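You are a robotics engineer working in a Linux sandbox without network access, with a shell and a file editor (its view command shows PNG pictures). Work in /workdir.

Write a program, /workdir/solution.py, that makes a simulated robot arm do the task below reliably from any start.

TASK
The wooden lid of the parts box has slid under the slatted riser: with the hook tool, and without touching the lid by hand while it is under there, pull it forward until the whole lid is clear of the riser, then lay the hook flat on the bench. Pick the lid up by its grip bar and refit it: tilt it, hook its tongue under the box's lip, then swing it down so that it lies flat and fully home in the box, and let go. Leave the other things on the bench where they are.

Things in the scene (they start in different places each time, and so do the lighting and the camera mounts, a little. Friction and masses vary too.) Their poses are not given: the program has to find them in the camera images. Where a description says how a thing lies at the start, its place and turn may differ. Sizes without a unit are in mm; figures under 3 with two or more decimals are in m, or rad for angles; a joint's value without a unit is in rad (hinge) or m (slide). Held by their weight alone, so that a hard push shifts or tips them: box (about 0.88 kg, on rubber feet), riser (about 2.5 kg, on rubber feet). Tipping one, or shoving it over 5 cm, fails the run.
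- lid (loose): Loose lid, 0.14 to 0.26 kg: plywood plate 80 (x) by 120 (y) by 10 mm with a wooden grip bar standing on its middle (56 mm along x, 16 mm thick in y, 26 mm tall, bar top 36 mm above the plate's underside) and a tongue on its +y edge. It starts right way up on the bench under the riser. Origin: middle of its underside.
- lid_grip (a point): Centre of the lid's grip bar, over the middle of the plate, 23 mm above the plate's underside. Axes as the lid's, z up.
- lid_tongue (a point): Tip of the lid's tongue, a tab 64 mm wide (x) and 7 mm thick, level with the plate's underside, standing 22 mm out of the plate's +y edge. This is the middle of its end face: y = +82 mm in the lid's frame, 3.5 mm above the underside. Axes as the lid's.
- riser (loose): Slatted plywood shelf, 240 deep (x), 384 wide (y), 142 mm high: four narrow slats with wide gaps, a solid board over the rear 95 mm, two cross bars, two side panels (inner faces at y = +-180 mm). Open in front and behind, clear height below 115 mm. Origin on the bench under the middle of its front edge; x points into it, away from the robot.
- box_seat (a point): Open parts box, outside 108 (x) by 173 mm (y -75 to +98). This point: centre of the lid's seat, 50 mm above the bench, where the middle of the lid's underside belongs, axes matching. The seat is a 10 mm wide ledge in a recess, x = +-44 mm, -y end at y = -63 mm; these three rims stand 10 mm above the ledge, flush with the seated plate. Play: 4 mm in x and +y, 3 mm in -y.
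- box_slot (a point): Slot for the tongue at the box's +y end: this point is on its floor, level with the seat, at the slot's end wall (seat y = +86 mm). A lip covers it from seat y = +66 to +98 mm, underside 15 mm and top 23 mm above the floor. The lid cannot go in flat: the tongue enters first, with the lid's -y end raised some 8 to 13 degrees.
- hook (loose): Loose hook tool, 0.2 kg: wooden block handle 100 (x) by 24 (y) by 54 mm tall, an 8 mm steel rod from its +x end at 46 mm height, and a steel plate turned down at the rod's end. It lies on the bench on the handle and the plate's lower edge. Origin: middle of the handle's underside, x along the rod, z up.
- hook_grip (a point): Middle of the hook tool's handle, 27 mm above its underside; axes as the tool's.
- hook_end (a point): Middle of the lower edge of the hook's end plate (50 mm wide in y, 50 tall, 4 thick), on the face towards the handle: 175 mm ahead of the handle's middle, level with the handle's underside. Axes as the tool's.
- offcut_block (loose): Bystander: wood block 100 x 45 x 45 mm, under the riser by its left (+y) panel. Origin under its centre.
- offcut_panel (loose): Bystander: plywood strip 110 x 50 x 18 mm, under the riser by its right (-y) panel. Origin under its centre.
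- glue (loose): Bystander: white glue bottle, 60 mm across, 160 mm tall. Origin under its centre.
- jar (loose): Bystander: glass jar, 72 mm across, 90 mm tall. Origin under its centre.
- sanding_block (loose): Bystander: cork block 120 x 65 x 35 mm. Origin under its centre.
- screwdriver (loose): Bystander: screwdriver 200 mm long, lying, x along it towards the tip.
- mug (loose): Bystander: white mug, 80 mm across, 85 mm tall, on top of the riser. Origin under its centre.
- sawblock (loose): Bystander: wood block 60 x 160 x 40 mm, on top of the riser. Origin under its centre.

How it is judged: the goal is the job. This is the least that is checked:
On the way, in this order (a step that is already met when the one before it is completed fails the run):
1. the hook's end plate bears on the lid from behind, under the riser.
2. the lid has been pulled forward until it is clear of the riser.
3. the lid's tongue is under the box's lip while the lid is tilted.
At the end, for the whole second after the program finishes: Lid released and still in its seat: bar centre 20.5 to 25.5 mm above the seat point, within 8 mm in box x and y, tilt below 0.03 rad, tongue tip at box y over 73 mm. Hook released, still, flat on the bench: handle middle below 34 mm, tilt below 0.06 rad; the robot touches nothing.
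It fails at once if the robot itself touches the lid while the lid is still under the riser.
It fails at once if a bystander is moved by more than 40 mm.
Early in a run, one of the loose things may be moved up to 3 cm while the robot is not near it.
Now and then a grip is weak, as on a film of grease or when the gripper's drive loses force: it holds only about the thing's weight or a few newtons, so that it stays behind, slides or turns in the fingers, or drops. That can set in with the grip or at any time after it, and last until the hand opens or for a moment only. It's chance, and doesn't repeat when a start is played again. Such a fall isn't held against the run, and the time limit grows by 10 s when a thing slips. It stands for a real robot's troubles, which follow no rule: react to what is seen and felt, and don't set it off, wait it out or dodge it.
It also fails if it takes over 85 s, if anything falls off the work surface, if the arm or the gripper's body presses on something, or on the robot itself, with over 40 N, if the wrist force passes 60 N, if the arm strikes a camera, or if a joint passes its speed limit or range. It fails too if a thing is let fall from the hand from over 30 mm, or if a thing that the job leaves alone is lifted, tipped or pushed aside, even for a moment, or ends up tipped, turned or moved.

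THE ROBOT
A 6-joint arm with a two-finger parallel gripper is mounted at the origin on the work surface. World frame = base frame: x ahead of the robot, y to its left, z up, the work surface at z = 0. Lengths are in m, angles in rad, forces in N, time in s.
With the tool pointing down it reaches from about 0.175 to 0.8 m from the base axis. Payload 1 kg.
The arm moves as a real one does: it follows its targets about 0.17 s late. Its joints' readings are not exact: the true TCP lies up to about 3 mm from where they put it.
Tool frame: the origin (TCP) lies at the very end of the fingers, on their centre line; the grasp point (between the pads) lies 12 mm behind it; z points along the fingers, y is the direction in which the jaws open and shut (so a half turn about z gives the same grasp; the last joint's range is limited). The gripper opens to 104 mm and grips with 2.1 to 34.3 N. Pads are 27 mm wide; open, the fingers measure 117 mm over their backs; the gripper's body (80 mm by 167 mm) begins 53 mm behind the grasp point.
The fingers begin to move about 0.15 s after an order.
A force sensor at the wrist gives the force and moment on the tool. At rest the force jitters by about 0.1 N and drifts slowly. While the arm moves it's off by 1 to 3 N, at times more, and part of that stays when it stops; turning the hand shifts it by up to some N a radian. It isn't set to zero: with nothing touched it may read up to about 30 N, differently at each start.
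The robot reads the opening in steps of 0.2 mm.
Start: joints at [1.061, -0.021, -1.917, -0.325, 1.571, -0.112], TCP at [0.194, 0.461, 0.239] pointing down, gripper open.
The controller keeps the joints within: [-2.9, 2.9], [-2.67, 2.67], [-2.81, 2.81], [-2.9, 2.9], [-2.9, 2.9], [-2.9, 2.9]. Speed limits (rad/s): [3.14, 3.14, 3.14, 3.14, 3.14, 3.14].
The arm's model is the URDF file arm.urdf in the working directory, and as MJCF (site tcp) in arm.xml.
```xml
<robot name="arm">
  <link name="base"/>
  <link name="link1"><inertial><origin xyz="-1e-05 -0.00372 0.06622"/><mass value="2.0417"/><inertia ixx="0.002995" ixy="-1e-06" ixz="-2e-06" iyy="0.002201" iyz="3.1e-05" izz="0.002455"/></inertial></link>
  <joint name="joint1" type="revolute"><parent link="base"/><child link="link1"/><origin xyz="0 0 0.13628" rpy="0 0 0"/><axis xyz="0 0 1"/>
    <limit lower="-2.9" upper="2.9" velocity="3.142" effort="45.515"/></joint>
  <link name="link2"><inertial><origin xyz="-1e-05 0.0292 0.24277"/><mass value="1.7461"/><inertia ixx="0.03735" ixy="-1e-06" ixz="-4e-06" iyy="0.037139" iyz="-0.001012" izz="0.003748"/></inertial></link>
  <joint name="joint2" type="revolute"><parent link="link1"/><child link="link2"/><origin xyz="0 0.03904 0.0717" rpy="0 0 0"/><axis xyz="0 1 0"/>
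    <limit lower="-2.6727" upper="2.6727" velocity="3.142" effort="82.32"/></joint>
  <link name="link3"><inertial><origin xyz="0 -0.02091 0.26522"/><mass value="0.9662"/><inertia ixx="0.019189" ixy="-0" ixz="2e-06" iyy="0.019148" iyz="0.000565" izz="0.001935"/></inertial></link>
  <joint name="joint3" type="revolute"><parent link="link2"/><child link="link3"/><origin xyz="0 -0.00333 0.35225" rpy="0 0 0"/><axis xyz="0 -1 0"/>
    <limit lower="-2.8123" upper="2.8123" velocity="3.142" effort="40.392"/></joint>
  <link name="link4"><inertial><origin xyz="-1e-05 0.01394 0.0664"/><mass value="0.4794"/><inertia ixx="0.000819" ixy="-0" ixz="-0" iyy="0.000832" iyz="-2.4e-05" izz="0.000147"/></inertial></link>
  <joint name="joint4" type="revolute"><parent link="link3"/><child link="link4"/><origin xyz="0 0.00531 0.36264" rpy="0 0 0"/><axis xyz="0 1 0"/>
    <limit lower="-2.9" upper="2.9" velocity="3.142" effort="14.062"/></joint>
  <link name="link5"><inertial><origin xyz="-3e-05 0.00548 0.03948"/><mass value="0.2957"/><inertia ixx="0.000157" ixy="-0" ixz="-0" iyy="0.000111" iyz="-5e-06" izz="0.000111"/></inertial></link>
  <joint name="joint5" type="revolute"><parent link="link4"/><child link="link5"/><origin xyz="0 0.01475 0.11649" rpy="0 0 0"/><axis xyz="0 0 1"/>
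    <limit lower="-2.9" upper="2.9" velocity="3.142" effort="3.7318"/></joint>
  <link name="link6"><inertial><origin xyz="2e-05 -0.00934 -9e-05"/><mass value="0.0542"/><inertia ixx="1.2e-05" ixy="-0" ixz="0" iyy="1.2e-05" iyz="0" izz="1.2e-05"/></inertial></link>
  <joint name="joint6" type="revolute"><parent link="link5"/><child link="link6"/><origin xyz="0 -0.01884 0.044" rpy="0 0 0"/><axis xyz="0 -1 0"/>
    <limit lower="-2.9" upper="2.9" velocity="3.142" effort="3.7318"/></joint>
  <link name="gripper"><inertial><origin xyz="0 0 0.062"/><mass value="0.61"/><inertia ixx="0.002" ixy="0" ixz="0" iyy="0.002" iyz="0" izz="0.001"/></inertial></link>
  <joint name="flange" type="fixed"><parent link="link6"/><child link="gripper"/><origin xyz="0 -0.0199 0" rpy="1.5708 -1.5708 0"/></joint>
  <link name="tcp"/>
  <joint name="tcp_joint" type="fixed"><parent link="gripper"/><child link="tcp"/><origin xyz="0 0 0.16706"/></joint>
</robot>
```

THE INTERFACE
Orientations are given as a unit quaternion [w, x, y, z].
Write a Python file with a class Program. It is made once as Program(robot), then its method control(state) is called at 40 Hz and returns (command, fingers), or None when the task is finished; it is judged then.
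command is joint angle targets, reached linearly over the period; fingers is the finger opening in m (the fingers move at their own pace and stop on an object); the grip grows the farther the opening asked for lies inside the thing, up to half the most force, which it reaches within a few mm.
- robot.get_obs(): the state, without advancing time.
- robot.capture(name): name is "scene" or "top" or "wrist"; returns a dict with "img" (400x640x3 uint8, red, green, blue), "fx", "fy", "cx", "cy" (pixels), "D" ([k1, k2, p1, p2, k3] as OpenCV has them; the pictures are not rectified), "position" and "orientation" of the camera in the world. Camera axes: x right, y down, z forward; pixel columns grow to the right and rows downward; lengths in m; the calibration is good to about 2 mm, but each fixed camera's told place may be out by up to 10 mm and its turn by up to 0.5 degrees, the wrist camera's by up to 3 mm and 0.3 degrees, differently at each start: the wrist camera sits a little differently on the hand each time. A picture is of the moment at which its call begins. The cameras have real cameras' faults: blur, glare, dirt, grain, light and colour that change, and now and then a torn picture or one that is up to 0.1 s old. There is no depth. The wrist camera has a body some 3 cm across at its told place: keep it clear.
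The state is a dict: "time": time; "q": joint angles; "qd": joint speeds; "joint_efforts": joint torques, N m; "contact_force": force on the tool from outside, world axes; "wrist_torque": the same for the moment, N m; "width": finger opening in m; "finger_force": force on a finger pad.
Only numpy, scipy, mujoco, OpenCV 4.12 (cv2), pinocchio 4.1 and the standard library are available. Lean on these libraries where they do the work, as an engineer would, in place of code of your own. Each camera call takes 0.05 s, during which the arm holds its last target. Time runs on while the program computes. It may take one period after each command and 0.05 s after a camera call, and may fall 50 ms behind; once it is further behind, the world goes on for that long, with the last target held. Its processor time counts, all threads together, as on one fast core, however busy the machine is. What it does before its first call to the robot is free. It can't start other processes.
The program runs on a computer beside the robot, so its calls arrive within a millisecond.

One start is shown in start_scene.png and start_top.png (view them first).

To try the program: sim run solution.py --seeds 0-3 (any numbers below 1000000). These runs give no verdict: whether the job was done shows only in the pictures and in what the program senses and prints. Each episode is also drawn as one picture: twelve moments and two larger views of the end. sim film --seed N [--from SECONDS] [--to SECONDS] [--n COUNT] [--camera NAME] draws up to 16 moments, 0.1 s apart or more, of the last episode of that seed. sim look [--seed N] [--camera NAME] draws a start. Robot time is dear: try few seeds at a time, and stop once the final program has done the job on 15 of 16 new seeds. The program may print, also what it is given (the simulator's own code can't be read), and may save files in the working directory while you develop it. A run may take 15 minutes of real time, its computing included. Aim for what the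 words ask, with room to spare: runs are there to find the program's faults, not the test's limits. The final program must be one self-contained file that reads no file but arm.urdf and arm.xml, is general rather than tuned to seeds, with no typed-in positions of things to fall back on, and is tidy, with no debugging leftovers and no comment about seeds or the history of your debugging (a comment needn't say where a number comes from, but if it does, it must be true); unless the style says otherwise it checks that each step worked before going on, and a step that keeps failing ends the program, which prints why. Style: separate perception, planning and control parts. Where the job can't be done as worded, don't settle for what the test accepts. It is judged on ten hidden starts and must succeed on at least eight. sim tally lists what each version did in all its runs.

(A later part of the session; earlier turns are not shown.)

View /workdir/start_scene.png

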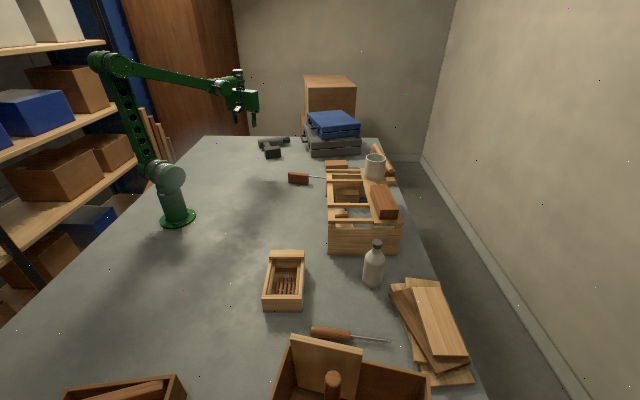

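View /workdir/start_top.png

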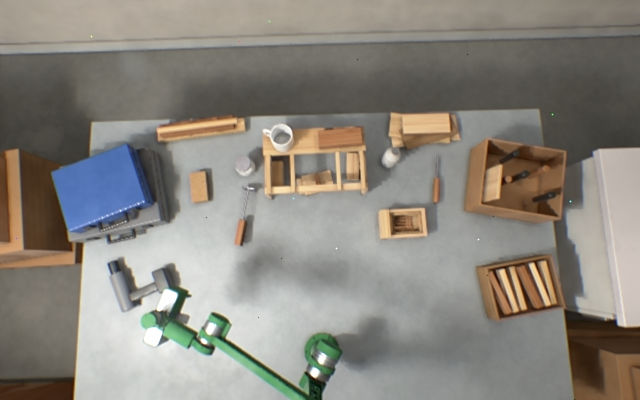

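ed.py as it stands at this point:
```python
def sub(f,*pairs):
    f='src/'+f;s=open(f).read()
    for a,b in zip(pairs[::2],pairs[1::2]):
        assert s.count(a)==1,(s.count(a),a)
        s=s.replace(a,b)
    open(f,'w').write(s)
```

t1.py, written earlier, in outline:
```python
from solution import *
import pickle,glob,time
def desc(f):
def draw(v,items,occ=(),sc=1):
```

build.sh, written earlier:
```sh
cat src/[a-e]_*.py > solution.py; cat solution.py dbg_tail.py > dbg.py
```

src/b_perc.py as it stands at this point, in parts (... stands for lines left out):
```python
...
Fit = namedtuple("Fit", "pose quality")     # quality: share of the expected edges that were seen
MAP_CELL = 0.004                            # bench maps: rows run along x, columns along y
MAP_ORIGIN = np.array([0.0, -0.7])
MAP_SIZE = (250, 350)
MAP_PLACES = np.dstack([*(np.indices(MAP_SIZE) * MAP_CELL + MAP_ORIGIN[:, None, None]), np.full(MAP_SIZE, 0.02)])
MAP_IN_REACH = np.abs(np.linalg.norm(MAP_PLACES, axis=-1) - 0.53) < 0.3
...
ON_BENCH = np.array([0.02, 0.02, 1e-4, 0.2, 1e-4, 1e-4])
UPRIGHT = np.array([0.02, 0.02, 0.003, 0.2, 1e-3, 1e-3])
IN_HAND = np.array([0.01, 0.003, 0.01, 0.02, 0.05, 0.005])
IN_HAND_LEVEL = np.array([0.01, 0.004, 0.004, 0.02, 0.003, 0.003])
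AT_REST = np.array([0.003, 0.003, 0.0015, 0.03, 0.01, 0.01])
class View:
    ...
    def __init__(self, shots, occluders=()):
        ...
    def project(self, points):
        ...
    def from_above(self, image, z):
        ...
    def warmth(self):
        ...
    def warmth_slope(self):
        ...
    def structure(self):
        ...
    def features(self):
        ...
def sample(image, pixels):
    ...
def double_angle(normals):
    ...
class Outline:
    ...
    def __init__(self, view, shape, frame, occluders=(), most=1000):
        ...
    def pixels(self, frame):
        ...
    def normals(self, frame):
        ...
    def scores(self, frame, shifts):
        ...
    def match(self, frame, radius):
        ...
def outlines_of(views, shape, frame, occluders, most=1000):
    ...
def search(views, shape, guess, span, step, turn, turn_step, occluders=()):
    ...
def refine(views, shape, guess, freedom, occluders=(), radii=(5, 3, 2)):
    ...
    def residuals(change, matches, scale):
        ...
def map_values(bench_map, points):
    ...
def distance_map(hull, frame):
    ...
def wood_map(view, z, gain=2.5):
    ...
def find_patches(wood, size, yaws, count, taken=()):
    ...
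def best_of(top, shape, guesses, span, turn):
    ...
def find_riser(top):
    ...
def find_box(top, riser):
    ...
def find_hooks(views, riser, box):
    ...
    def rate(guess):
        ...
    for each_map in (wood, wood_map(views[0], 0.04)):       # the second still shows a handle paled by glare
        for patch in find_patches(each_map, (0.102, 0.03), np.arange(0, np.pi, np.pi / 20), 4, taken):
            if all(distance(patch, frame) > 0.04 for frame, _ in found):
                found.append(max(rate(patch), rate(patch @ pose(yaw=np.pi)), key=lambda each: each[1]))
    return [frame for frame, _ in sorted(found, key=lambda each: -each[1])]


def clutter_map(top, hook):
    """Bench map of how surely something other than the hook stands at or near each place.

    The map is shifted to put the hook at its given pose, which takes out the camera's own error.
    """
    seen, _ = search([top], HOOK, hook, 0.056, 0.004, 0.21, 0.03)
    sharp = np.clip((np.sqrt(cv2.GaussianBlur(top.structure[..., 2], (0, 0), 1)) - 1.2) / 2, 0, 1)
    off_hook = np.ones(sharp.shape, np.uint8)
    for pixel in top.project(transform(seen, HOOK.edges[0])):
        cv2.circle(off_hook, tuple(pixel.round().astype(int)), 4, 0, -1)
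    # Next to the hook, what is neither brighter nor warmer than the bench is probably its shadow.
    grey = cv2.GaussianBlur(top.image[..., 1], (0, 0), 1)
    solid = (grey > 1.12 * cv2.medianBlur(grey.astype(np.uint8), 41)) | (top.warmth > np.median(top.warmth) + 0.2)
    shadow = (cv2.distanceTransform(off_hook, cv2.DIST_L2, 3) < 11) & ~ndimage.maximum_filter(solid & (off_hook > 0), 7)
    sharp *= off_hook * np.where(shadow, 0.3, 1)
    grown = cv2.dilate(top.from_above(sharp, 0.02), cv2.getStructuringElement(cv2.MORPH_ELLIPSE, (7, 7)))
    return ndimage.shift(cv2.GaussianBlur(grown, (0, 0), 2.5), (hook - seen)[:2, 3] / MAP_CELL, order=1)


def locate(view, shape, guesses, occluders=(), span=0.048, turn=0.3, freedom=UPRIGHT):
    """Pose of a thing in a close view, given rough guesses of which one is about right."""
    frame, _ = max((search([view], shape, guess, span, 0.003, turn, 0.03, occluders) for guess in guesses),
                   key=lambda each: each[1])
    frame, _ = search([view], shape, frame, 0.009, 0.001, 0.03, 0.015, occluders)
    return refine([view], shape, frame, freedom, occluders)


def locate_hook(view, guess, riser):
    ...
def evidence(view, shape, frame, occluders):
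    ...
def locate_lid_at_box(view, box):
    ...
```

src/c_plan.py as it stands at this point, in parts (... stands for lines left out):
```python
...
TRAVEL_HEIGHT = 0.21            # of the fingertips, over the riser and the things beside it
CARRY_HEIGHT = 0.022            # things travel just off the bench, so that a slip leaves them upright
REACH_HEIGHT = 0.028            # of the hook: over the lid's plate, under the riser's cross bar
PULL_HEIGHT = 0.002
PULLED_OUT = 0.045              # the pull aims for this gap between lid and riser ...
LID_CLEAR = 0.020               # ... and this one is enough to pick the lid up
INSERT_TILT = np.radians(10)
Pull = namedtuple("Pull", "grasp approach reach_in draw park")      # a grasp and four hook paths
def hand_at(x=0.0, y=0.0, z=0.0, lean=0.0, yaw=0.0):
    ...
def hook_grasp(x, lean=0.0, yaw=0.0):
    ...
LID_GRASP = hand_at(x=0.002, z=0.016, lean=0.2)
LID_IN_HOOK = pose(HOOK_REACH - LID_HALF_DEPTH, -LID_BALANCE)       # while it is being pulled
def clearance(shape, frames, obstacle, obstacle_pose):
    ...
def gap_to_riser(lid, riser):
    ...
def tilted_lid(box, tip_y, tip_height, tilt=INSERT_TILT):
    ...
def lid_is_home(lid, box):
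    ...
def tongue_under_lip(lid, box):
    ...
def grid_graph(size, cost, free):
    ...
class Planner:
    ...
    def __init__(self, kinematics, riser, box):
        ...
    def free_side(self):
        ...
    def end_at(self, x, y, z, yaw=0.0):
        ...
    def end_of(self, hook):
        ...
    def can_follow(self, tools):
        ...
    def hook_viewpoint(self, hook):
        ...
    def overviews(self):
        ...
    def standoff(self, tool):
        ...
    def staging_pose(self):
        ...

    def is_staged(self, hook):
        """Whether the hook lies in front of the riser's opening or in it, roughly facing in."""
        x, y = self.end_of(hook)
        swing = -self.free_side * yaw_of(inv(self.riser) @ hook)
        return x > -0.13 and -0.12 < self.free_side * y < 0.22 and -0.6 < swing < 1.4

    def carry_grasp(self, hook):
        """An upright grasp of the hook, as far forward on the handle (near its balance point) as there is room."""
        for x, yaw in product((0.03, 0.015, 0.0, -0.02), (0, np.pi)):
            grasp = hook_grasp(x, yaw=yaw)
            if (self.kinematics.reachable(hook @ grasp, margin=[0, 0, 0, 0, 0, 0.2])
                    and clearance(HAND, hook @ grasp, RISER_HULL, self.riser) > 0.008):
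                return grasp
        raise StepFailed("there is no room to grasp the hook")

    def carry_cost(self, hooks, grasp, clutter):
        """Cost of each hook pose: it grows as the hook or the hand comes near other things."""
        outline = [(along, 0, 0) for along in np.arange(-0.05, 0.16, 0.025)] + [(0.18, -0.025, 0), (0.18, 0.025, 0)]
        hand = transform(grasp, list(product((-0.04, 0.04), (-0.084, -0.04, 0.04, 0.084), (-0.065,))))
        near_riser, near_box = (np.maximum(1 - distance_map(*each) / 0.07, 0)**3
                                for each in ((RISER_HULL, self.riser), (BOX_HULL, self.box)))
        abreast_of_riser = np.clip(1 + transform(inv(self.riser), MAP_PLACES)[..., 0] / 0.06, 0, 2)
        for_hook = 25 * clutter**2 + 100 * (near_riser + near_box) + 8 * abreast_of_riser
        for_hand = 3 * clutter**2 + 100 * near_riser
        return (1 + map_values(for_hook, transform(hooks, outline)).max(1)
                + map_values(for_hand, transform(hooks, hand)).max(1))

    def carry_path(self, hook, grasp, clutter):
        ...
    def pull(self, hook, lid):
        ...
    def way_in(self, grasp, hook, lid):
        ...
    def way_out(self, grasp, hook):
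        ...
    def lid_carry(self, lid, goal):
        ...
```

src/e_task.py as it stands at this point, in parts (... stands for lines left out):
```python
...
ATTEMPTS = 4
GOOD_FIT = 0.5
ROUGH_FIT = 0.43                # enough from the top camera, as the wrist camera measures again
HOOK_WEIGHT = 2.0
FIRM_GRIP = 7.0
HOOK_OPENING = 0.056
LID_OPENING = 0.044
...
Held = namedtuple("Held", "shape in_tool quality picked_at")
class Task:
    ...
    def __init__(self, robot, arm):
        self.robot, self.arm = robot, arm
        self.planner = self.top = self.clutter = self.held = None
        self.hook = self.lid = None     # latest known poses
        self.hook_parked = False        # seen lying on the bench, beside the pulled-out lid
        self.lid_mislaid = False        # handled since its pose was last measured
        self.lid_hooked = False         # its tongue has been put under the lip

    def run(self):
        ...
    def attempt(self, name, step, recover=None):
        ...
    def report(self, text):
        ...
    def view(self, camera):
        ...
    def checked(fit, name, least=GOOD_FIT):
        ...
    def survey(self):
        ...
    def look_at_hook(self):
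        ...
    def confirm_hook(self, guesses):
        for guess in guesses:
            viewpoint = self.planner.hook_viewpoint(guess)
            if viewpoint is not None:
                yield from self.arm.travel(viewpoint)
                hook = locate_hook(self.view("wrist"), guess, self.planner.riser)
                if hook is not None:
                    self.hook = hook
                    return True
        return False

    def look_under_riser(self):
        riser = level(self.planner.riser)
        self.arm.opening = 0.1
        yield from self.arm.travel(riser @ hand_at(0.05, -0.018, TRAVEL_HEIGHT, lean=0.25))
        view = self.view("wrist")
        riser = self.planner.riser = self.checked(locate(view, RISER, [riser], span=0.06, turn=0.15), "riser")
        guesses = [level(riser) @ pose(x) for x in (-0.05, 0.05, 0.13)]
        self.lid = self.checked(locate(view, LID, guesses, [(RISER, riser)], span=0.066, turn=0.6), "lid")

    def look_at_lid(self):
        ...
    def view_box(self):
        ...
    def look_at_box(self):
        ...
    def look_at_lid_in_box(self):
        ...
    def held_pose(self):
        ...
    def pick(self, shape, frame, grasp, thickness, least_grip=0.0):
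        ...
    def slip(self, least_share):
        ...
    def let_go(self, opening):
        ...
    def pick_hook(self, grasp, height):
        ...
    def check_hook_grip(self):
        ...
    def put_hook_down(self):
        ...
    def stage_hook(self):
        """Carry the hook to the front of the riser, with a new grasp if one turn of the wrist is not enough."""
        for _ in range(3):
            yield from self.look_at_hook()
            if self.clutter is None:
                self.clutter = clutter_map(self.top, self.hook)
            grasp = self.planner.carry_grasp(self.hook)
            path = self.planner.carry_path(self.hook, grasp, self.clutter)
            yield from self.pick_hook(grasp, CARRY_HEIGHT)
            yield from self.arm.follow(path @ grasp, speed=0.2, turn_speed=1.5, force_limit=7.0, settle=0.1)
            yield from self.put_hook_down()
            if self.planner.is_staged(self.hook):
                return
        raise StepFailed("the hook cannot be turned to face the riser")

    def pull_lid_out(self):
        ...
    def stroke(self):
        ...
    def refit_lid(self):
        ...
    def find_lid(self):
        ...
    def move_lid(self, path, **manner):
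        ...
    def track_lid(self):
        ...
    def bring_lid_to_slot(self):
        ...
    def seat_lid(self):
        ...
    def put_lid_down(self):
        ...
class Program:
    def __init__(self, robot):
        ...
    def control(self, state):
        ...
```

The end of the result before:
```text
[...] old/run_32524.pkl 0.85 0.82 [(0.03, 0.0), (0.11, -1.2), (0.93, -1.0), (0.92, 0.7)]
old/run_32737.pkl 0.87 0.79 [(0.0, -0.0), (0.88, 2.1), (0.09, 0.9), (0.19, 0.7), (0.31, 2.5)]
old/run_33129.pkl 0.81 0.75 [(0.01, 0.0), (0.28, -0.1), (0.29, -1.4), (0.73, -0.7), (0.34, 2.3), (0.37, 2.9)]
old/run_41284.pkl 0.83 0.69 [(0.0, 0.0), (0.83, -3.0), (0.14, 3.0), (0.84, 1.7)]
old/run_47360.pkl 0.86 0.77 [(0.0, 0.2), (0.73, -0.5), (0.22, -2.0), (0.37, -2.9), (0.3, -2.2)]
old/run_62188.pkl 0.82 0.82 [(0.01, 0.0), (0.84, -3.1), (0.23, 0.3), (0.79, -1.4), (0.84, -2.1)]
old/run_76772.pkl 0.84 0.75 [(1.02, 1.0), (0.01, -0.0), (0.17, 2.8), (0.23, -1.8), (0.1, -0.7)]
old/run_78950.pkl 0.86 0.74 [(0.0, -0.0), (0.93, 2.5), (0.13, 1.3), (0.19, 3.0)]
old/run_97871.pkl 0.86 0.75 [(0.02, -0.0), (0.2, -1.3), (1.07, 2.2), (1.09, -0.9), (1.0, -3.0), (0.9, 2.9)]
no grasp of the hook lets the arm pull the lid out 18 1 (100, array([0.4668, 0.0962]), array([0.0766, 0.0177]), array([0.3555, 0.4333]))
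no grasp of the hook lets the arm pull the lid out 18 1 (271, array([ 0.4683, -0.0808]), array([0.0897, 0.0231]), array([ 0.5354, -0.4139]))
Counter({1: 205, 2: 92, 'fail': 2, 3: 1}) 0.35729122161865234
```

```bash
cd /workdir; for s in 100 20; do sim run dbg.py --seeds $s > r$s.txt & done; for s in 200 201; do sim run solution.py --seeds $s > r$s.txt & done; wait; cat r100.txt r20.txt r200.txt r201.txt
```

```text
seed 100: ran (57.24 s, 3.02 s of it while the program computed)
  peaks (forces smoothed over 0.04 s; joint_speed as a share of its limit): {'wrist_N': 3.11, 'joint_speed': 0.57}
  printed:
    [  0.0 s] finding the things
    [  0.0 s] bringing the hook to the riser
    [ 17.4 s] pulling the lid out
    [ 39.3 s] measuring the box
    [ 41.6 s] refitting the lid
    [ 55.4 s] done: the lid is home and the hook lies on the bench
    d/run_76772.pkl
seed 100 drawn, picture: /workdir/pics/film_19_100.png
1 run
seed 20: ran (61.12 s, 3.07 s of it while the program computed)
  peaks (forces smoothed over 0.04 s; joint_speed as a share of its limit): {'wrist_N': 2.91, 'joint_speed': 0.59}
  printed:
    [  0.0 s] finding the things
    [  0.0 s] bringing the hook to the riser
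    [ 10.4 s] pulling the lid out
    [ 43.3 s] measuring the box
    [ 45.6 s] refitting the lid
    [ 59.2 s] done: the lid is home and the hook lies on the bench
    d/run_28923.pkl
seed 20 drawn, picture: /workdir/pics/film_18_20.png
1 run
seed 200: ran (54.76 s, 2.61 s of it while the program computed)
  peaks (forces smoothed over 0.04 s; joint_speed as a share of its limit): {'wrist_N': 3.36, 'joint_speed': 0.58}
  printed:
    [  0.0 s] finding the things
    [  0.0 s] bringing the hook to the riser
    [ 14.3 s] pulling the lid out
    [ 36.1 s] measuring the box
    [ 38.6 s] refitting the lid
    [ 53.0 s] done: the lid is home and the hook lies on the bench
seed 200 drawn, picture: /workdir/pics/film_20_200.png
1 run
seed 201: ran (62.8 s, 3.3 s of it while the program computed)
  peaks (forces smoothed over 0.04 s; joint_speed as a share of its limit): {'wrist_N': 2.6, 'joint_speed': 0.57}
  printed:
    [  0.0 s] finding the things
    [  0.0 s] bringing the hook to the riser
    [ 12.2 s] pulling the lid out
    [ 44.2 s] measuring the box
    [ 46.8 s] refitting the lid
    [ 61.0 s] done: the lid is home and the hook lies on the bench
seed 201 drawn, picture: /workdir/pics/film_17_201.png
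1 run
```

```bash
cd /workdir; seq 202 207 | xargs -P3 -I{} sh -c 'sim run solution.py --seeds {} > r{}.txt'; cat r20[2-7].txt | grep -E 'seed [0-9]+:|peaks|fail|shift|done|giving|rror'
cat > ends.py <<'E'
import cv2,glob,sys,numpy as np
I=[]
for s in sys.argv[1:]:
    f=max(glob.glob(f'pics/film_*_{s}.png'),key=lambda f:int(f.split('_')[1]));im=cv2.imread(f)
    a=np.vstack([im[:225,:300],im[450:675,900:]]);x=np.hstack([a,im[675:]]);cv2.putText(x,s,(320,430),0,1.2,(0,255,255),3);I.append(cv2.resize(x,None,fx=.64,fy=.64,interpolation=cv2.INTER_AREA))
cv2.imwrite('m.png',np.vstack([np.hstack(I[k:k+2]) for k in range(0,len(I),2)]))
E
python ends.py $(seq 200 207)
```

View /workdir/m.png

```text
seed 202: ran (52.85 s, 3.05 s of it while the program computed)
  peaks (forces smoothed over 0.04 s; joint_speed as a share of its limit): {'wrist_N': 2.57, 'joint_speed': 0.58}
    [ 51.1 s] done: the lid is home and the hook lies on the bench
seed 203: ran (53.62 s, 2.67 s of it while the program computed)
  peaks (forces smoothed over 0.04 s; joint_speed as a share of its limit): {'wrist_N': 3.39, 'joint_speed': 0.59}
    [ 51.9 s] done: the lid is home and the hook lies on the bench
seed 204: ran (8.64 s, 1.02 s of it while the program computed)
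  peaks (forces smoothed over 0.04 s; joint_speed as a share of its limit): {'wrist_N': 1.48, 'joint_speed': 0.27}
    [  3.9 s] bringing the hook to the riser failed: there is no room to grasp the hook
    [  5.0 s] bringing the hook to the riser failed: there is no room to grasp the hook
    [  6.1 s] bringing the hook to the riser failed: there is no room to grasp the hook
    [  7.1 s] bringing the hook to the riser failed: there is no room to grasp the hook
    [  7.1 s] giving up: bringing the hook to the riser failed 4 times, last because there is no room to grasp the hook
seed 205: ran (52.5 s, 2.88 s of it while the program computed)
  peaks (forces smoothed over 0.04 s; joint_speed as a share of its limit): {'wrist_N': 3.19, 'joint_speed': 0.58}
    [ 50.8 s] done: the lid is home and the hook lies on the bench
seed 206: ran (51.79 s, 2.67 s of it while the program computed)
  peaks (forces smoothed over 0.04 s; joint_speed as a share of its limit): {'wrist_N': 3.38, 'joint_speed': 0.58}
    [ 50.1 s] done: the lid is home and the hook lies on the bench
seed 207: ran (52.53 s, 2.61 s of it while the program computed)
  peaks (forces smoothed over 0.04 s; joint_speed as a share of its limit): {'wrist_N': 11.26, 'joint_speed': 0.58}
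    [ 50.8 s] done: the lid is home and the hook lies on the bench
```

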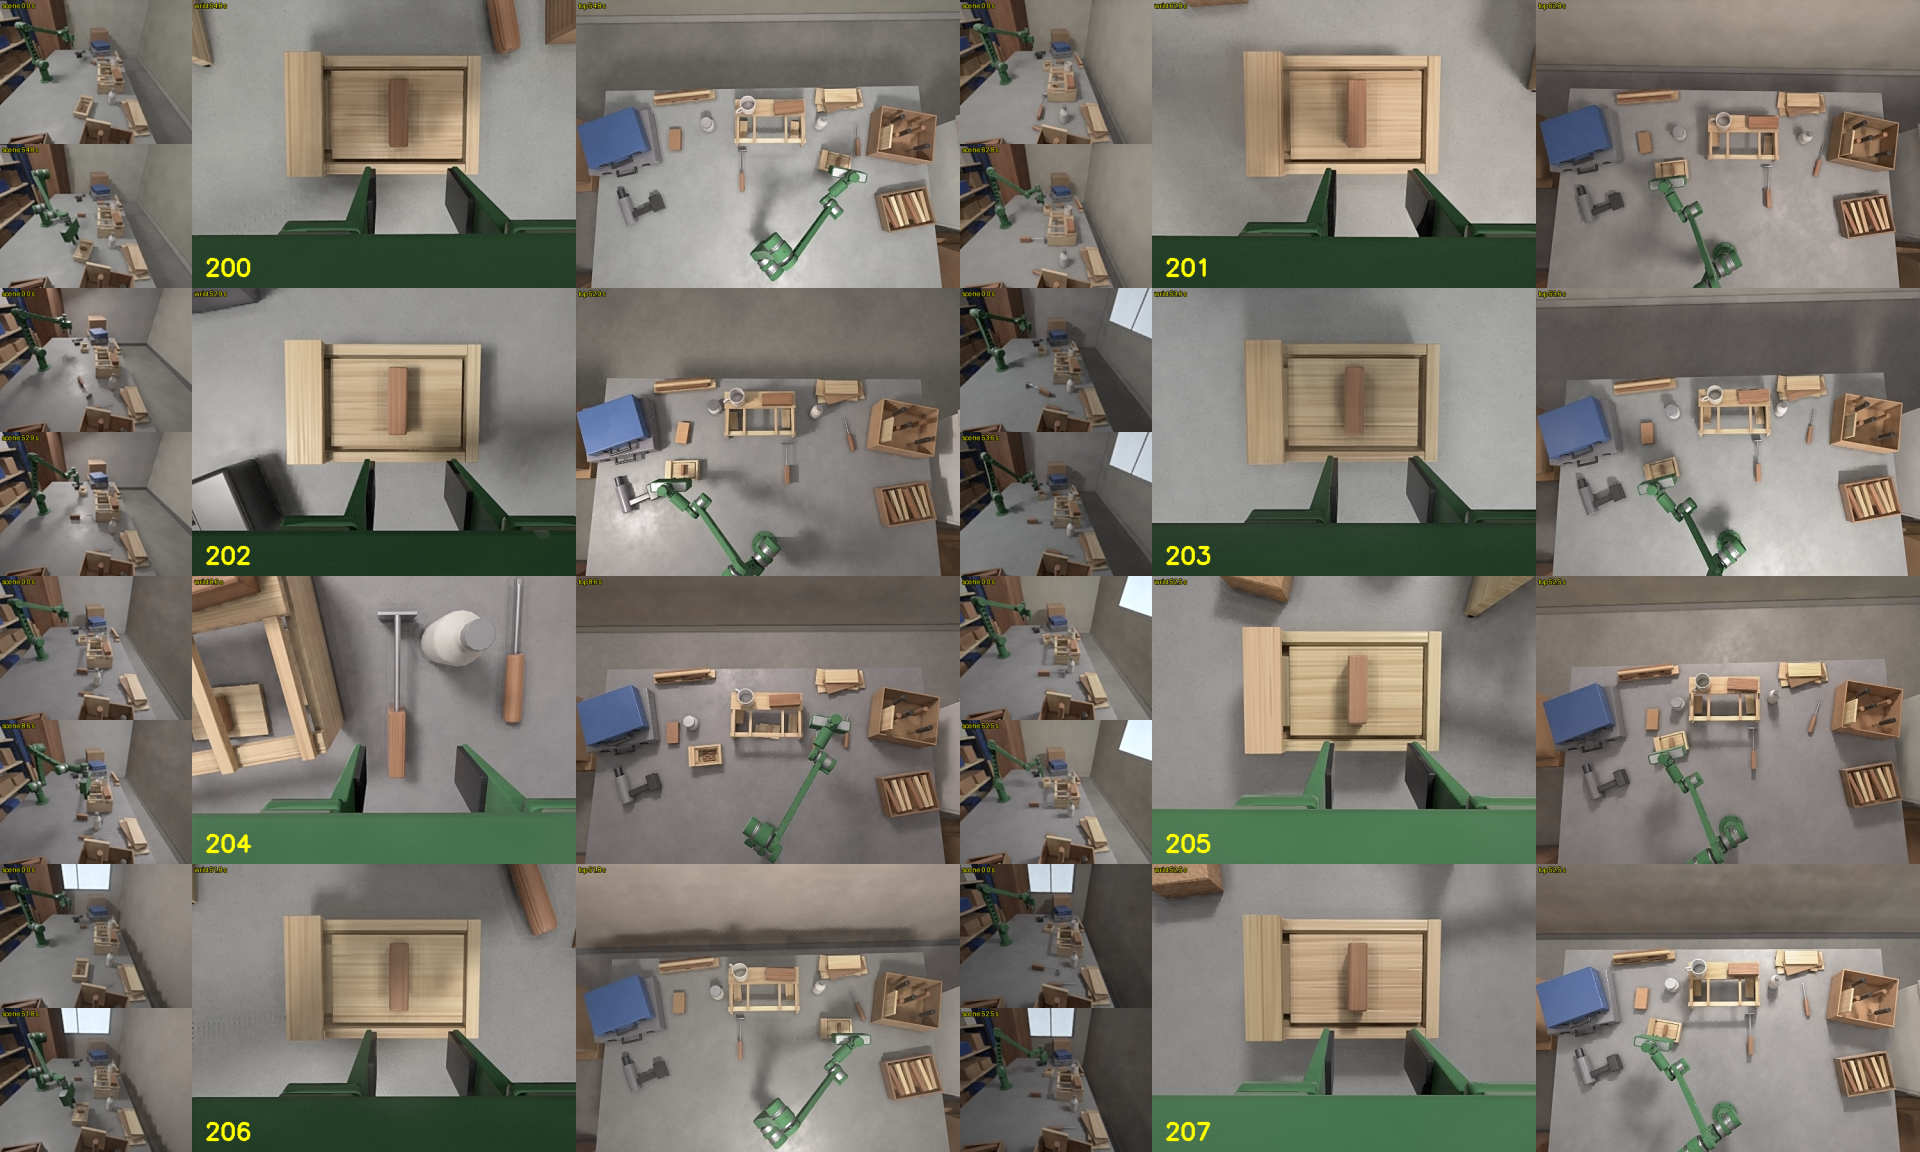

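```bash
cd /workdir; mv d/run_* old/; python - <<'E'
from ed import sub
sub('b_perc.py','''def locate(view,''','''def close_clutter_map(view, hook):
    """Like clutter_map, from the wrist camera: it covers less, but is exact, and shadows are soft in it."""
    sharp = np.clip((np.sqrt(cv2.GaussianBlur(view.structure[..., 2], (0, 0), 1)) - 2.5) / 1.5, 0, 1)
    sharp = np.pad(sharp[10:-10, 10:-10], 10)
    for pixel in view.project(transform(hook, HOOK.edges[0])):
        cv2.circle(sharp, tuple(pixel.round().astype(int)), 14, 0, -1)
    found = view.from_above(ndimage.maximum_filter(sharp, 4), MAP_PLACES[0, 0, 2])
    cells = np.nonzero(found)
    for shape, frame in view.occluders:
        for nudge in ((0.016, 0, 0), (-0.016, 0, 0), (0, 0.016, 0), (0, -0.016, 0)):
            local = transform(inv(frame), np.vstack([view.eye, MAP_PLACES[cells] + nudge]))
            found[cells] *= ~shape.cuts(local[0], local[1:]).any(1)
    return with_margin(found)


def locate(view,''','''    grown = cv2.dilate(top.from_above(sharp, 0.02), cv2.getStructuringElement(cv2.MORPH_ELLIPSE, (7, 7)))
    return ndimage.shift(cv2.GaussianBlur(grown, (0, 0), 2.5), (hook''','''    return ndimage.shift(with_margin(top.from_above(sharp, 0.02)), (hook''','''def clutter_map(''','''def with_margin(bench_map):
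    grown = cv2.dilate(bench_map, cv2.getStructuringElement(cv2.MORPH_ELLIPSE, (7, 7)))
    return cv2.GaussianBlur(grown, (0, 0), 2.5)


def clutter_map(''')
s=open('src/c_plan.py').read()
a=s.index('    def carry_grasp');b=s.index('    def carry_cost')
s=s[:a]+'''    def carry_grasp(self, hook, clutter):
        """The grasp with the most room round the hand; upright and forward on the handle if there is a choice."""
        options = []
        for x, lean, yaw in product((0.03, 0.015, 0.0, -0.015, -0.03), (0.0, 0.25, 0.45), (0, np.pi)):
            grasp = hook_grasp(x, lean, yaw)
            room = clearance(HAND, hook @ grasp, RISER_HULL, self.riser)
            if room > 0.008 and self.kinematics.reachable(hook @ grasp, margin=[0, 0, 0, 0, 0, 0.2]):
                hand = transform(hook @ grasp, HAND.edges[0])
                crowding = np.percentile(map_values(clutter, hand[hand[:, 2] < 0.17]), 97)
                options.append((100 * max(0.025 - room, 0) + crowding + 0.4 * lean - 3 * x + 0.03 * yaw, grasp))
        if not options:
            raise StepFailed("there is no room to grasp the hook")
        return min(options, key=lambda option: option[0])[1]

'''+s[b:]
open('src/c_plan.py','w').write(s)
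sub('e_task.py','''                hook = locate_hook(self.view("wrist"), guess, self.planner.riser)
                if hook is not None:
                    self.hook = hook
''','''                view = self.view("wrist")
                hook = locate_hook(view, guess, self.planner.riser)
                if hook is not None:
                    self.hook, self.hook_view = hook, view
''','self.top = self.clutter =','self.top = self.hook_view = self.clutter =','''            grasp = self.planner.carry_grasp(self.hook)
            path = self.planner.carry_path(self.hook, grasp, self.clutter)
''','''            if clearance(HOOK, self.hook, RISER_HULL, self.planner.riser) < 0.1:
                riser = locate(self.hook_view, RISER, [level(self.planner.riser)], turn=0.06)
                if riser.quality > 0.6:
                    self.planner.riser = riser.pose
            close = close_clutter_map(self.hook_view, self.hook)
            grasp = self.planner.carry_grasp(self.hook, close)
            path = self.planner.carry_path(self.hook, grasp, 0.8 * (self.clutter + close))
''')
E
sh build.sh; (cat dbg.py; cat <<'E'
def _run(self):
    yield from self.survey(); yield from self.look_at_hook()
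Task.run=_run
E
) > peek.py; for s in 204 19 36; do sim run peek.py --seeds $s | grep -E 'ran|pkl' & done; wait
cat > t9.py <<'E'
from t1 import *
K=Kinematics();I=[]
for f in sorted(glob.glob('d/run_*')+glob.glob('old/run_*')):
    L=pickle.load(open(f,'rb'))
    def V(i): s,w,tool,cam,t=L['views'][i];return View(s,[(gripper_outline(w),tool)])
    top=V(0);R=find_riser(top).pose;B=find_box(top,R).pose;x=[x for x in L['fits'] if x['shape']=='HOOK' and x['q']>.45][0];H=level(x['pose']);v=V(x['view']);t=time.time()
    if clearance(HOOK,H,RISER_HULL,R)<.1:
        r=locate(v,RISER,[R],turn=.06);print('  riser',R[:2,3],desc(r),[y['pose'][:2,3] for y in L['fits'] if y['shape']=='RISER' and y['view']>2][:1])
        if r.quality>.6:R=r.pose
    P=Planner(K,R,B);c=close_clutter_map(v,H);cl=clutter_map(top,H);g=P.carry_grasp(H,c);path=P.carry_path(H,g,.8*(c+cl));print(f,g[0,2:],round(yaw_of(g)),P.is_staged(path[-1]),round(clearance(HAND,path@g,RISER_HULL,R),3),round(clearance(HOOK,path,RISER_HULL,R),3),round(time.time()-t,2))
    im=v.from_above(np.pad(v.image[1:-1,1:-1],((1,1),(1,1),(0,0)),constant_values=90),.02)[...,::-1].copy();im[...,2]+=100*c;im[...,1]+=50*cl;im=cv2.resize(im.clip(0,255).astype(np.uint8),None,fx=2,fy=2)
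    for T,pts,col in [(T,[[-.05,0,0],[.177,0,0],[.177,.025,0],[.177,-.025,0]],(255,0,0)) for T in path[::6]]+[(H@g,[[-.04,-.084,-.065],[.04,-.084,-.065],[.04,.084,-.065],[-.04,.084,-.065],[-.04,-.084,-.065]],(255,255,255))]:
        p=((transform(T,pts)[:,:2]-MAP_ORIGIN)/MAP_CELL)[:,::-1]*2;cv2.polylines(im,[(p*16).astype(np.int32)],False,col,1,cv2.LINE_AA,4)
    im=im[::-1,::-1][80:420];I.append(im[:,:400] if H[1,3]>0 else im[:,300:])
while len(I)%5:I.append(I[0]*0)
cv2.imwrite('m.png',np.vstack([np.hstack(I[k:k+5]) for k in range(0,len(I),5)]))
E
python t9.py; cat r207.txt; f=$(sim film --seed 207 --from 6.5 --to 13 --n 12 --camera wrist); cp $(echo $f | grep -o '/workdir[^ ]*png') m0.png
```

View /workdir/m.png

View /workdir/m0.png

```text
seed 204: ran (5.37 s, 0.62 s of it while the program computed)
    d/run_56113.pkl
seed 19: ran (5.8 s, 0.68 s of it while the program computed)
    d/run_59785.pkl
seed 36: ran (5.74 s, 0.69 s of it while the program computed)
    d/run_99685.pkl
  riser [ 0.5212 -0.0173] [517.6 -10.7  -1.7] [-1.3  0.  -0. ] q=0.93 []
d/run_56113.pkl [ 0.435  -0.0248] 0 True 0.04 0.045 0.3
d/run_59785.pkl [ 0.435  -0.0248] 0 True 0.025 0.042 0.24
d/run_99685.pkl [0.   0.03] 0 True 0.113 0.064 0.24
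old/run_16033.pkl [0.   0.03] 0 True 0.06 0.056 0.23
old/run_28923.pkl [0.   0.03] 0 True 0.092 0.043 0.21
  riser [0.6076 0.0119] [607.6  11.9  -0. ] [ 0.3 -0.   0. ] q=0.00 [array([0.6082, 0.0133])]
old/run_32524.pkl [-0.435   0.0248] 3 True 0.097 0.055 0.21
old/run_32737.pkl [0.   0.03] 0 True 0.083 0.054 0.18
old/run_33129.pkl [ 0.    -0.015] 0 True 0.071 0.055 0.21
old/run_41284.pkl [0.    0.015] 0 True 0.136 0.055 0.21
old/run_47360.pkl [ 0.435  -0.0248] 0 True 0.121 0.026 0.23
old/run_62188.pkl [0.    0.015] 0 True 0.091 0.049 0.24
old/run_76772.pkl [ 0.435  -0.0248] 0 True 0.185 0.042 0.25
old/run_78950.pkl [0.   0.03] 3 True 0.1 0.058 0.21
old/run_97871.pkl [0.   0.03] 0 True 0.085 0.054 0.22
seed 207: ran (52.53 s, 2.61 s of it while the program computed)
  peaks (forces smoothed over 0.04 s; joint_speed as a share of its limit): {'wrist_N': 11.26, 'joint_speed': 0.58}
  printed:
    [  0.0 s] finding the things
    [  0.0 s] bringing the hook to the riser
    [ 12.7 s] pulling the lid out
    [ 34.5 s] measuring the box
    [ 36.9 s] refitting the lid
    [ 50.8 s] done: the lid is home and the hook lies on the bench
seed 207 drawn, picture: /workdir/pics/film_26_207.png
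1 run
```

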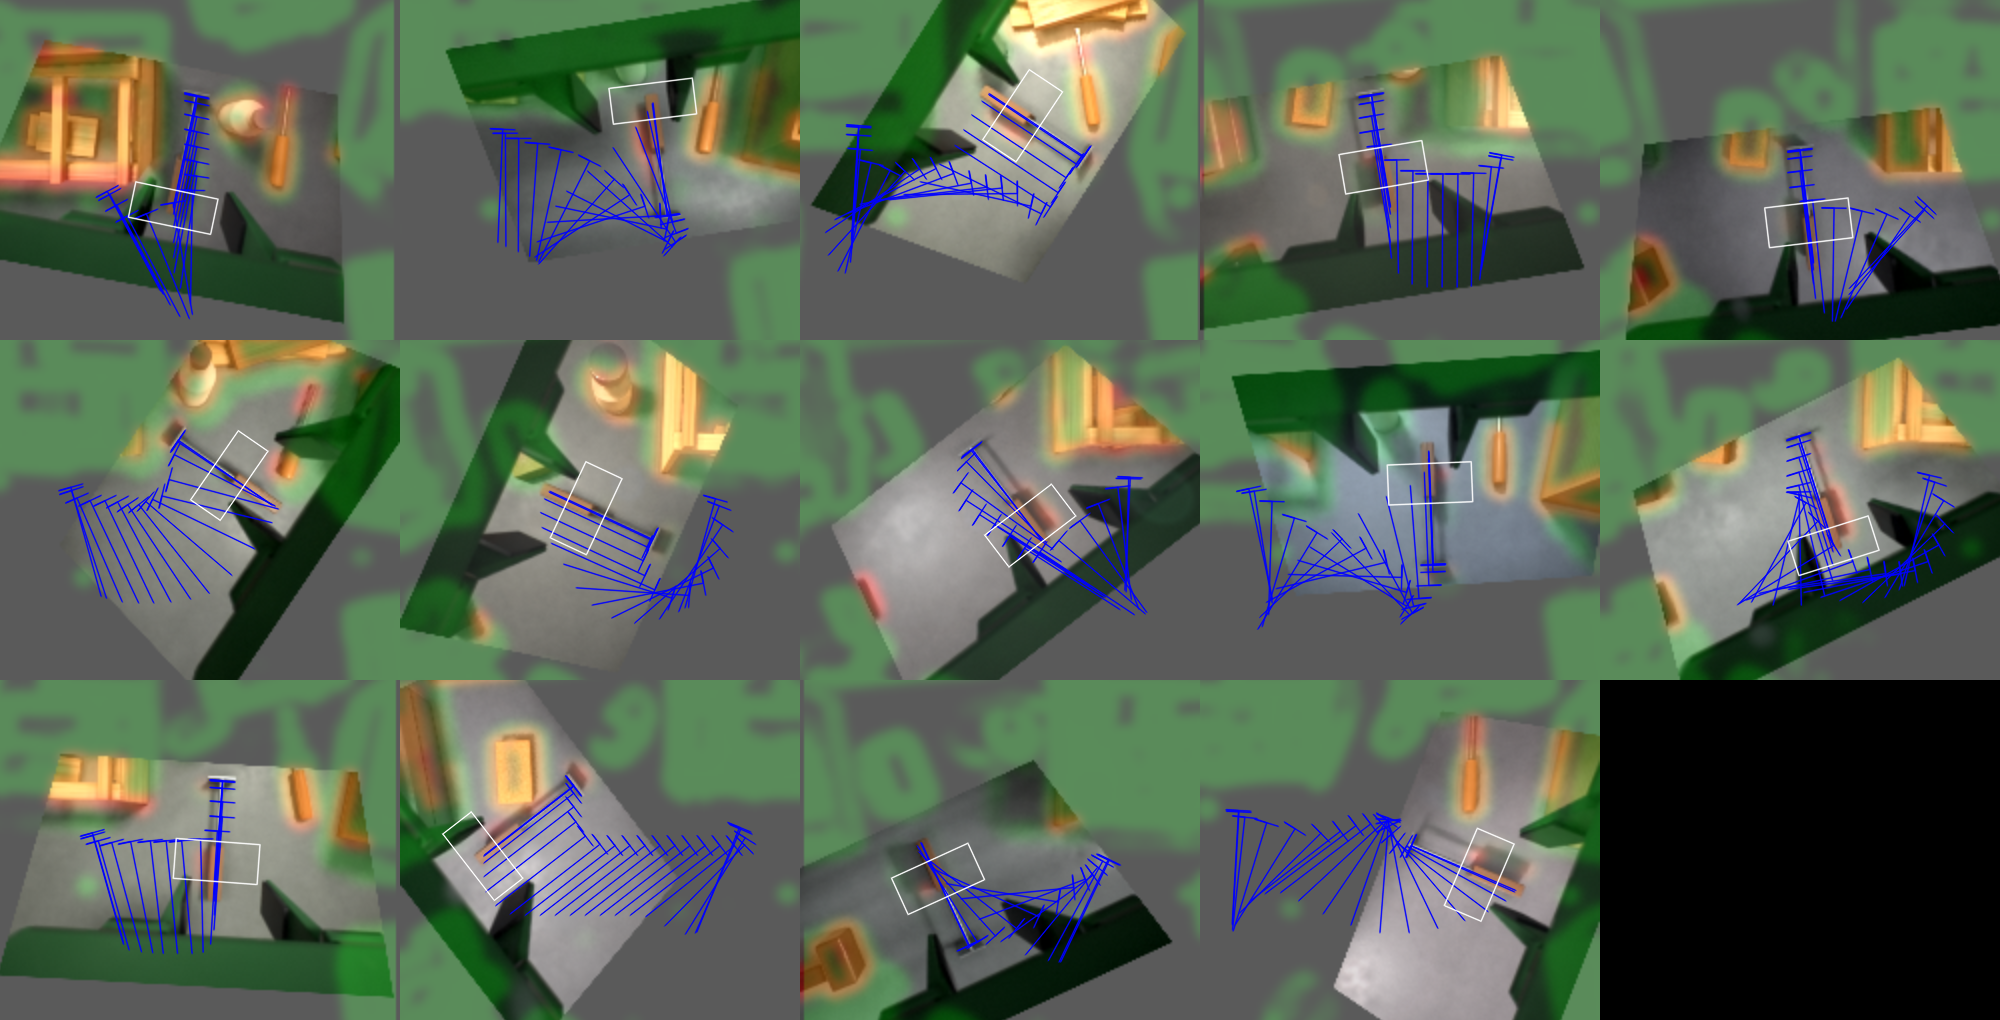

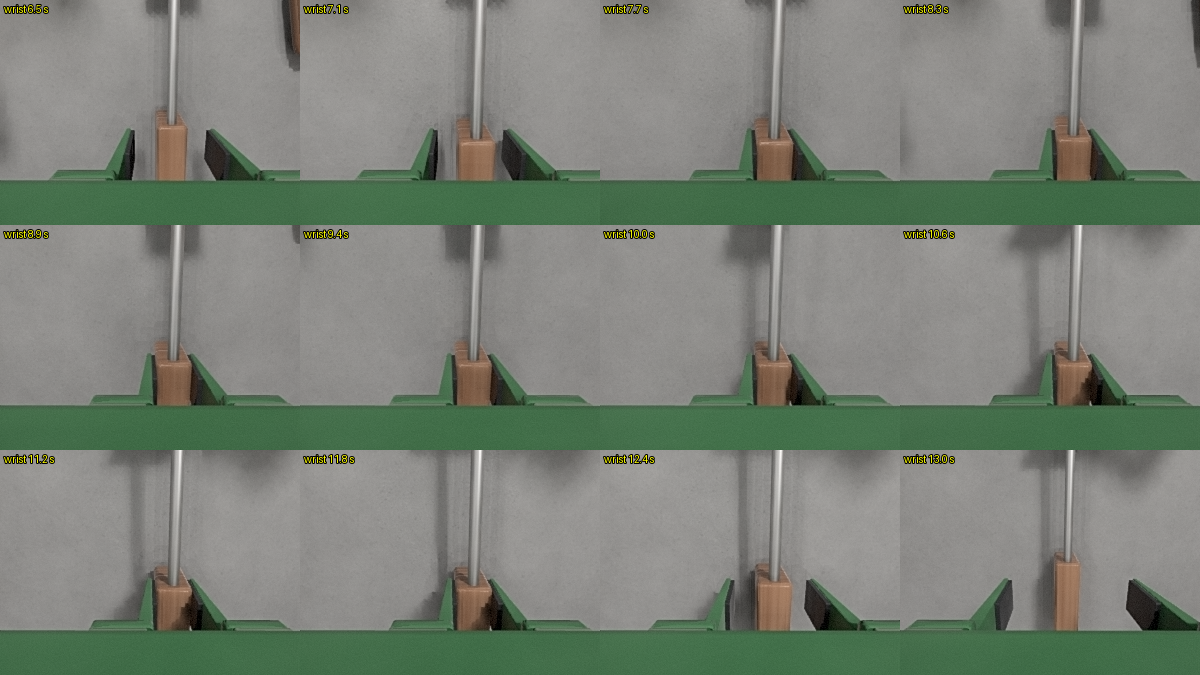

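```bash
cd /workdir; python - <<'E'
from ed import sub
s=open('src/b_perc.py').read()
a=s.index('def with_margin');b=s.index('def locate(view,')
s=s[:a]+'''def clutter_in(view, hook, least_edge, hook_margin):
    """Bench map of how surely one view shows something other than the hook at or near each place."""
    per_metre = view.matrix[0, 0] / view.eye[2]
    sharp = np.clip((np.sqrt(cv2.GaussianBlur(view.structure[..., 2], (0, 0), 1)) - least_edge) / 2, 0, 1)
    off_hook = np.ones(sharp.shape, np.uint8)
    for pixel in view.project(transform(hook, HOOK.edges[0])):
        cv2.circle(off_hook, tuple(pixel.round().astype(int)), round(hook_margin * per_metre), 0, -1)

    # Next to the hook, what is neither brighter nor warmer than the bench is probably its shadow.
    grey = cv2.GaussianBlur(view.image[..., 1], (0, 0), 1)
    bench = cv2.medianBlur(grey.astype(np.uint8), 2 * round(0.08 * per_metre) + 1)
    solid = ((grey > 1.12 * bench) | (view.warmth > np.median(view.warmth) + 0.25)) & (off_hook > 0)
    shadow = (cv2.distanceTransform(off_hook, cv2.DIST_L2, 3) < 0.045 * per_metre) & ~ndimage.maximum_filter(solid, 7)
    sharp *= off_hook * np.where(shadow, 0.3, 1)

    found = view.from_above(np.pad(sharp[10:-10, 10:-10], 10), MAP_PLACES[0, 0, 2])
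    cells = np.nonzero(found)
    for (gripper, tool), nudge in product(view.occluders, product((-0.008, 0.008), (-0.008, 0.008), (0,))):
        local = transform(inv(tool), np.vstack([view.eye, MAP_PLACES[cells] + nudge]))
        found[cells] *= ~gripper.cuts(local[0], local[1:]).any(1)
    return cv2.GaussianBlur(cv2.dilate(found, cv2.getStructuringElement(cv2.MORPH_ELLIPSE, (7, 7))), (0, 0), 2.5)


def wide_clutter(top, hook):
    """Clutter on the whole bench, shifted to put the hook at its given pose: that takes out the camera's error."""
    seen, _ = search([top], HOOK, hook, 0.056, 0.004, 0.21, 0.03)
    return ndimage.shift(clutter_in(top, seen, 1.2, 0.016), (hook - seen)[:2, 3] / MAP_CELL, order=1)


def close_clutter(wrist, hook):
    """Clutter round the hook, more exactly placed than the top camera can tell."""
    return clutter_in(wrist, hook, 2.0, 0.014)


'''+s[b:]
open('src/b_perc.py','w').write(s)
sub('e_task.py','clutter_map(self.top','wide_clutter(self.top','''            close = close_clutter_map(self.hook_view, self.hook)
            grasp = self.planner.carry_grasp(self.hook, close)
            path = self.planner.carry_path(self.hook, grasp, 0.8 * (self.clutter + close))
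''','''            clutter = 0.8 * (self.clutter + close_clutter(self.hook_view, self.hook))
            grasp = self.planner.carry_grasp(self.hook, clutter)
            path = self.planner.carry_path(self.hook, grasp, clutter)
''')
sub('c_plan.py','np.percentile(map_values(clutter, hand[hand[:, 2] < 0.17]), 97)','max(np.percentile(map_values(clutter, hand[hand[:, 2] < 0.17]), 97), 0.4)')
E
sh build.sh; sed -i 's/close_clutter_map/close_clutter/; s/clutter_map/wide_clutter/; s/carry_grasp(H,c)/carry_grasp(H,.8*(c+cl))/' t9.py; python t9.py
```

View /workdir/m.png

```text
  riser [ 0.5212 -0.0173] [517.6 -10.7  -1.7] [-1.3  0.  -0. ] q=0.93 []
d/run_56113.pkl [ 0.435  -0.0248] 0 True 0.04 0.045 0.47
d/run_59785.pkl [ 0.435  -0.0248] 0 True 0.025 0.042 0.35
d/run_99685.pkl [0.   0.03] 0 True 0.09 0.064 0.41
old/run_16033.pkl [0.    0.015] 0 True 0.068 0.056 0.39
old/run_28923.pkl [0.   0.03] 0 True 0.092 0.043 0.34
  riser [0.6076 0.0119] [607.6  11.9  -0. ] [ 0.3 -0.   0. ] q=0.00 [array([0.6082, 0.0133])]
old/run_32524.pkl [-0.2474  0.027 ] 3 True 0.119 0.055 0.38
old/run_32737.pkl [0.   0.03] 0 True 0.083 0.054 0.34
old/run_33129.pkl [0.   0.03] 0 True 0.049 0.055 0.34
old/run_41284.pkl [0.   0.03] 0 True 0.129 0.055 0.39
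old/run_47360.pkl [0.   0.03] 0 True 0.048 0.046 0.36
old/run_62188.pkl [0.   0.03] 0 True 0.081 0.049 0.34
old/run_76772.pkl [ 0.   -0.03] 0 True 0.173 0.06 0.43
old/run_78950.pkl [0.   0.03] 3 True 0.1 0.058 0.38
old/run_97871.pkl [0.   0.03] 0 True 0.084 0.054 0.35
```

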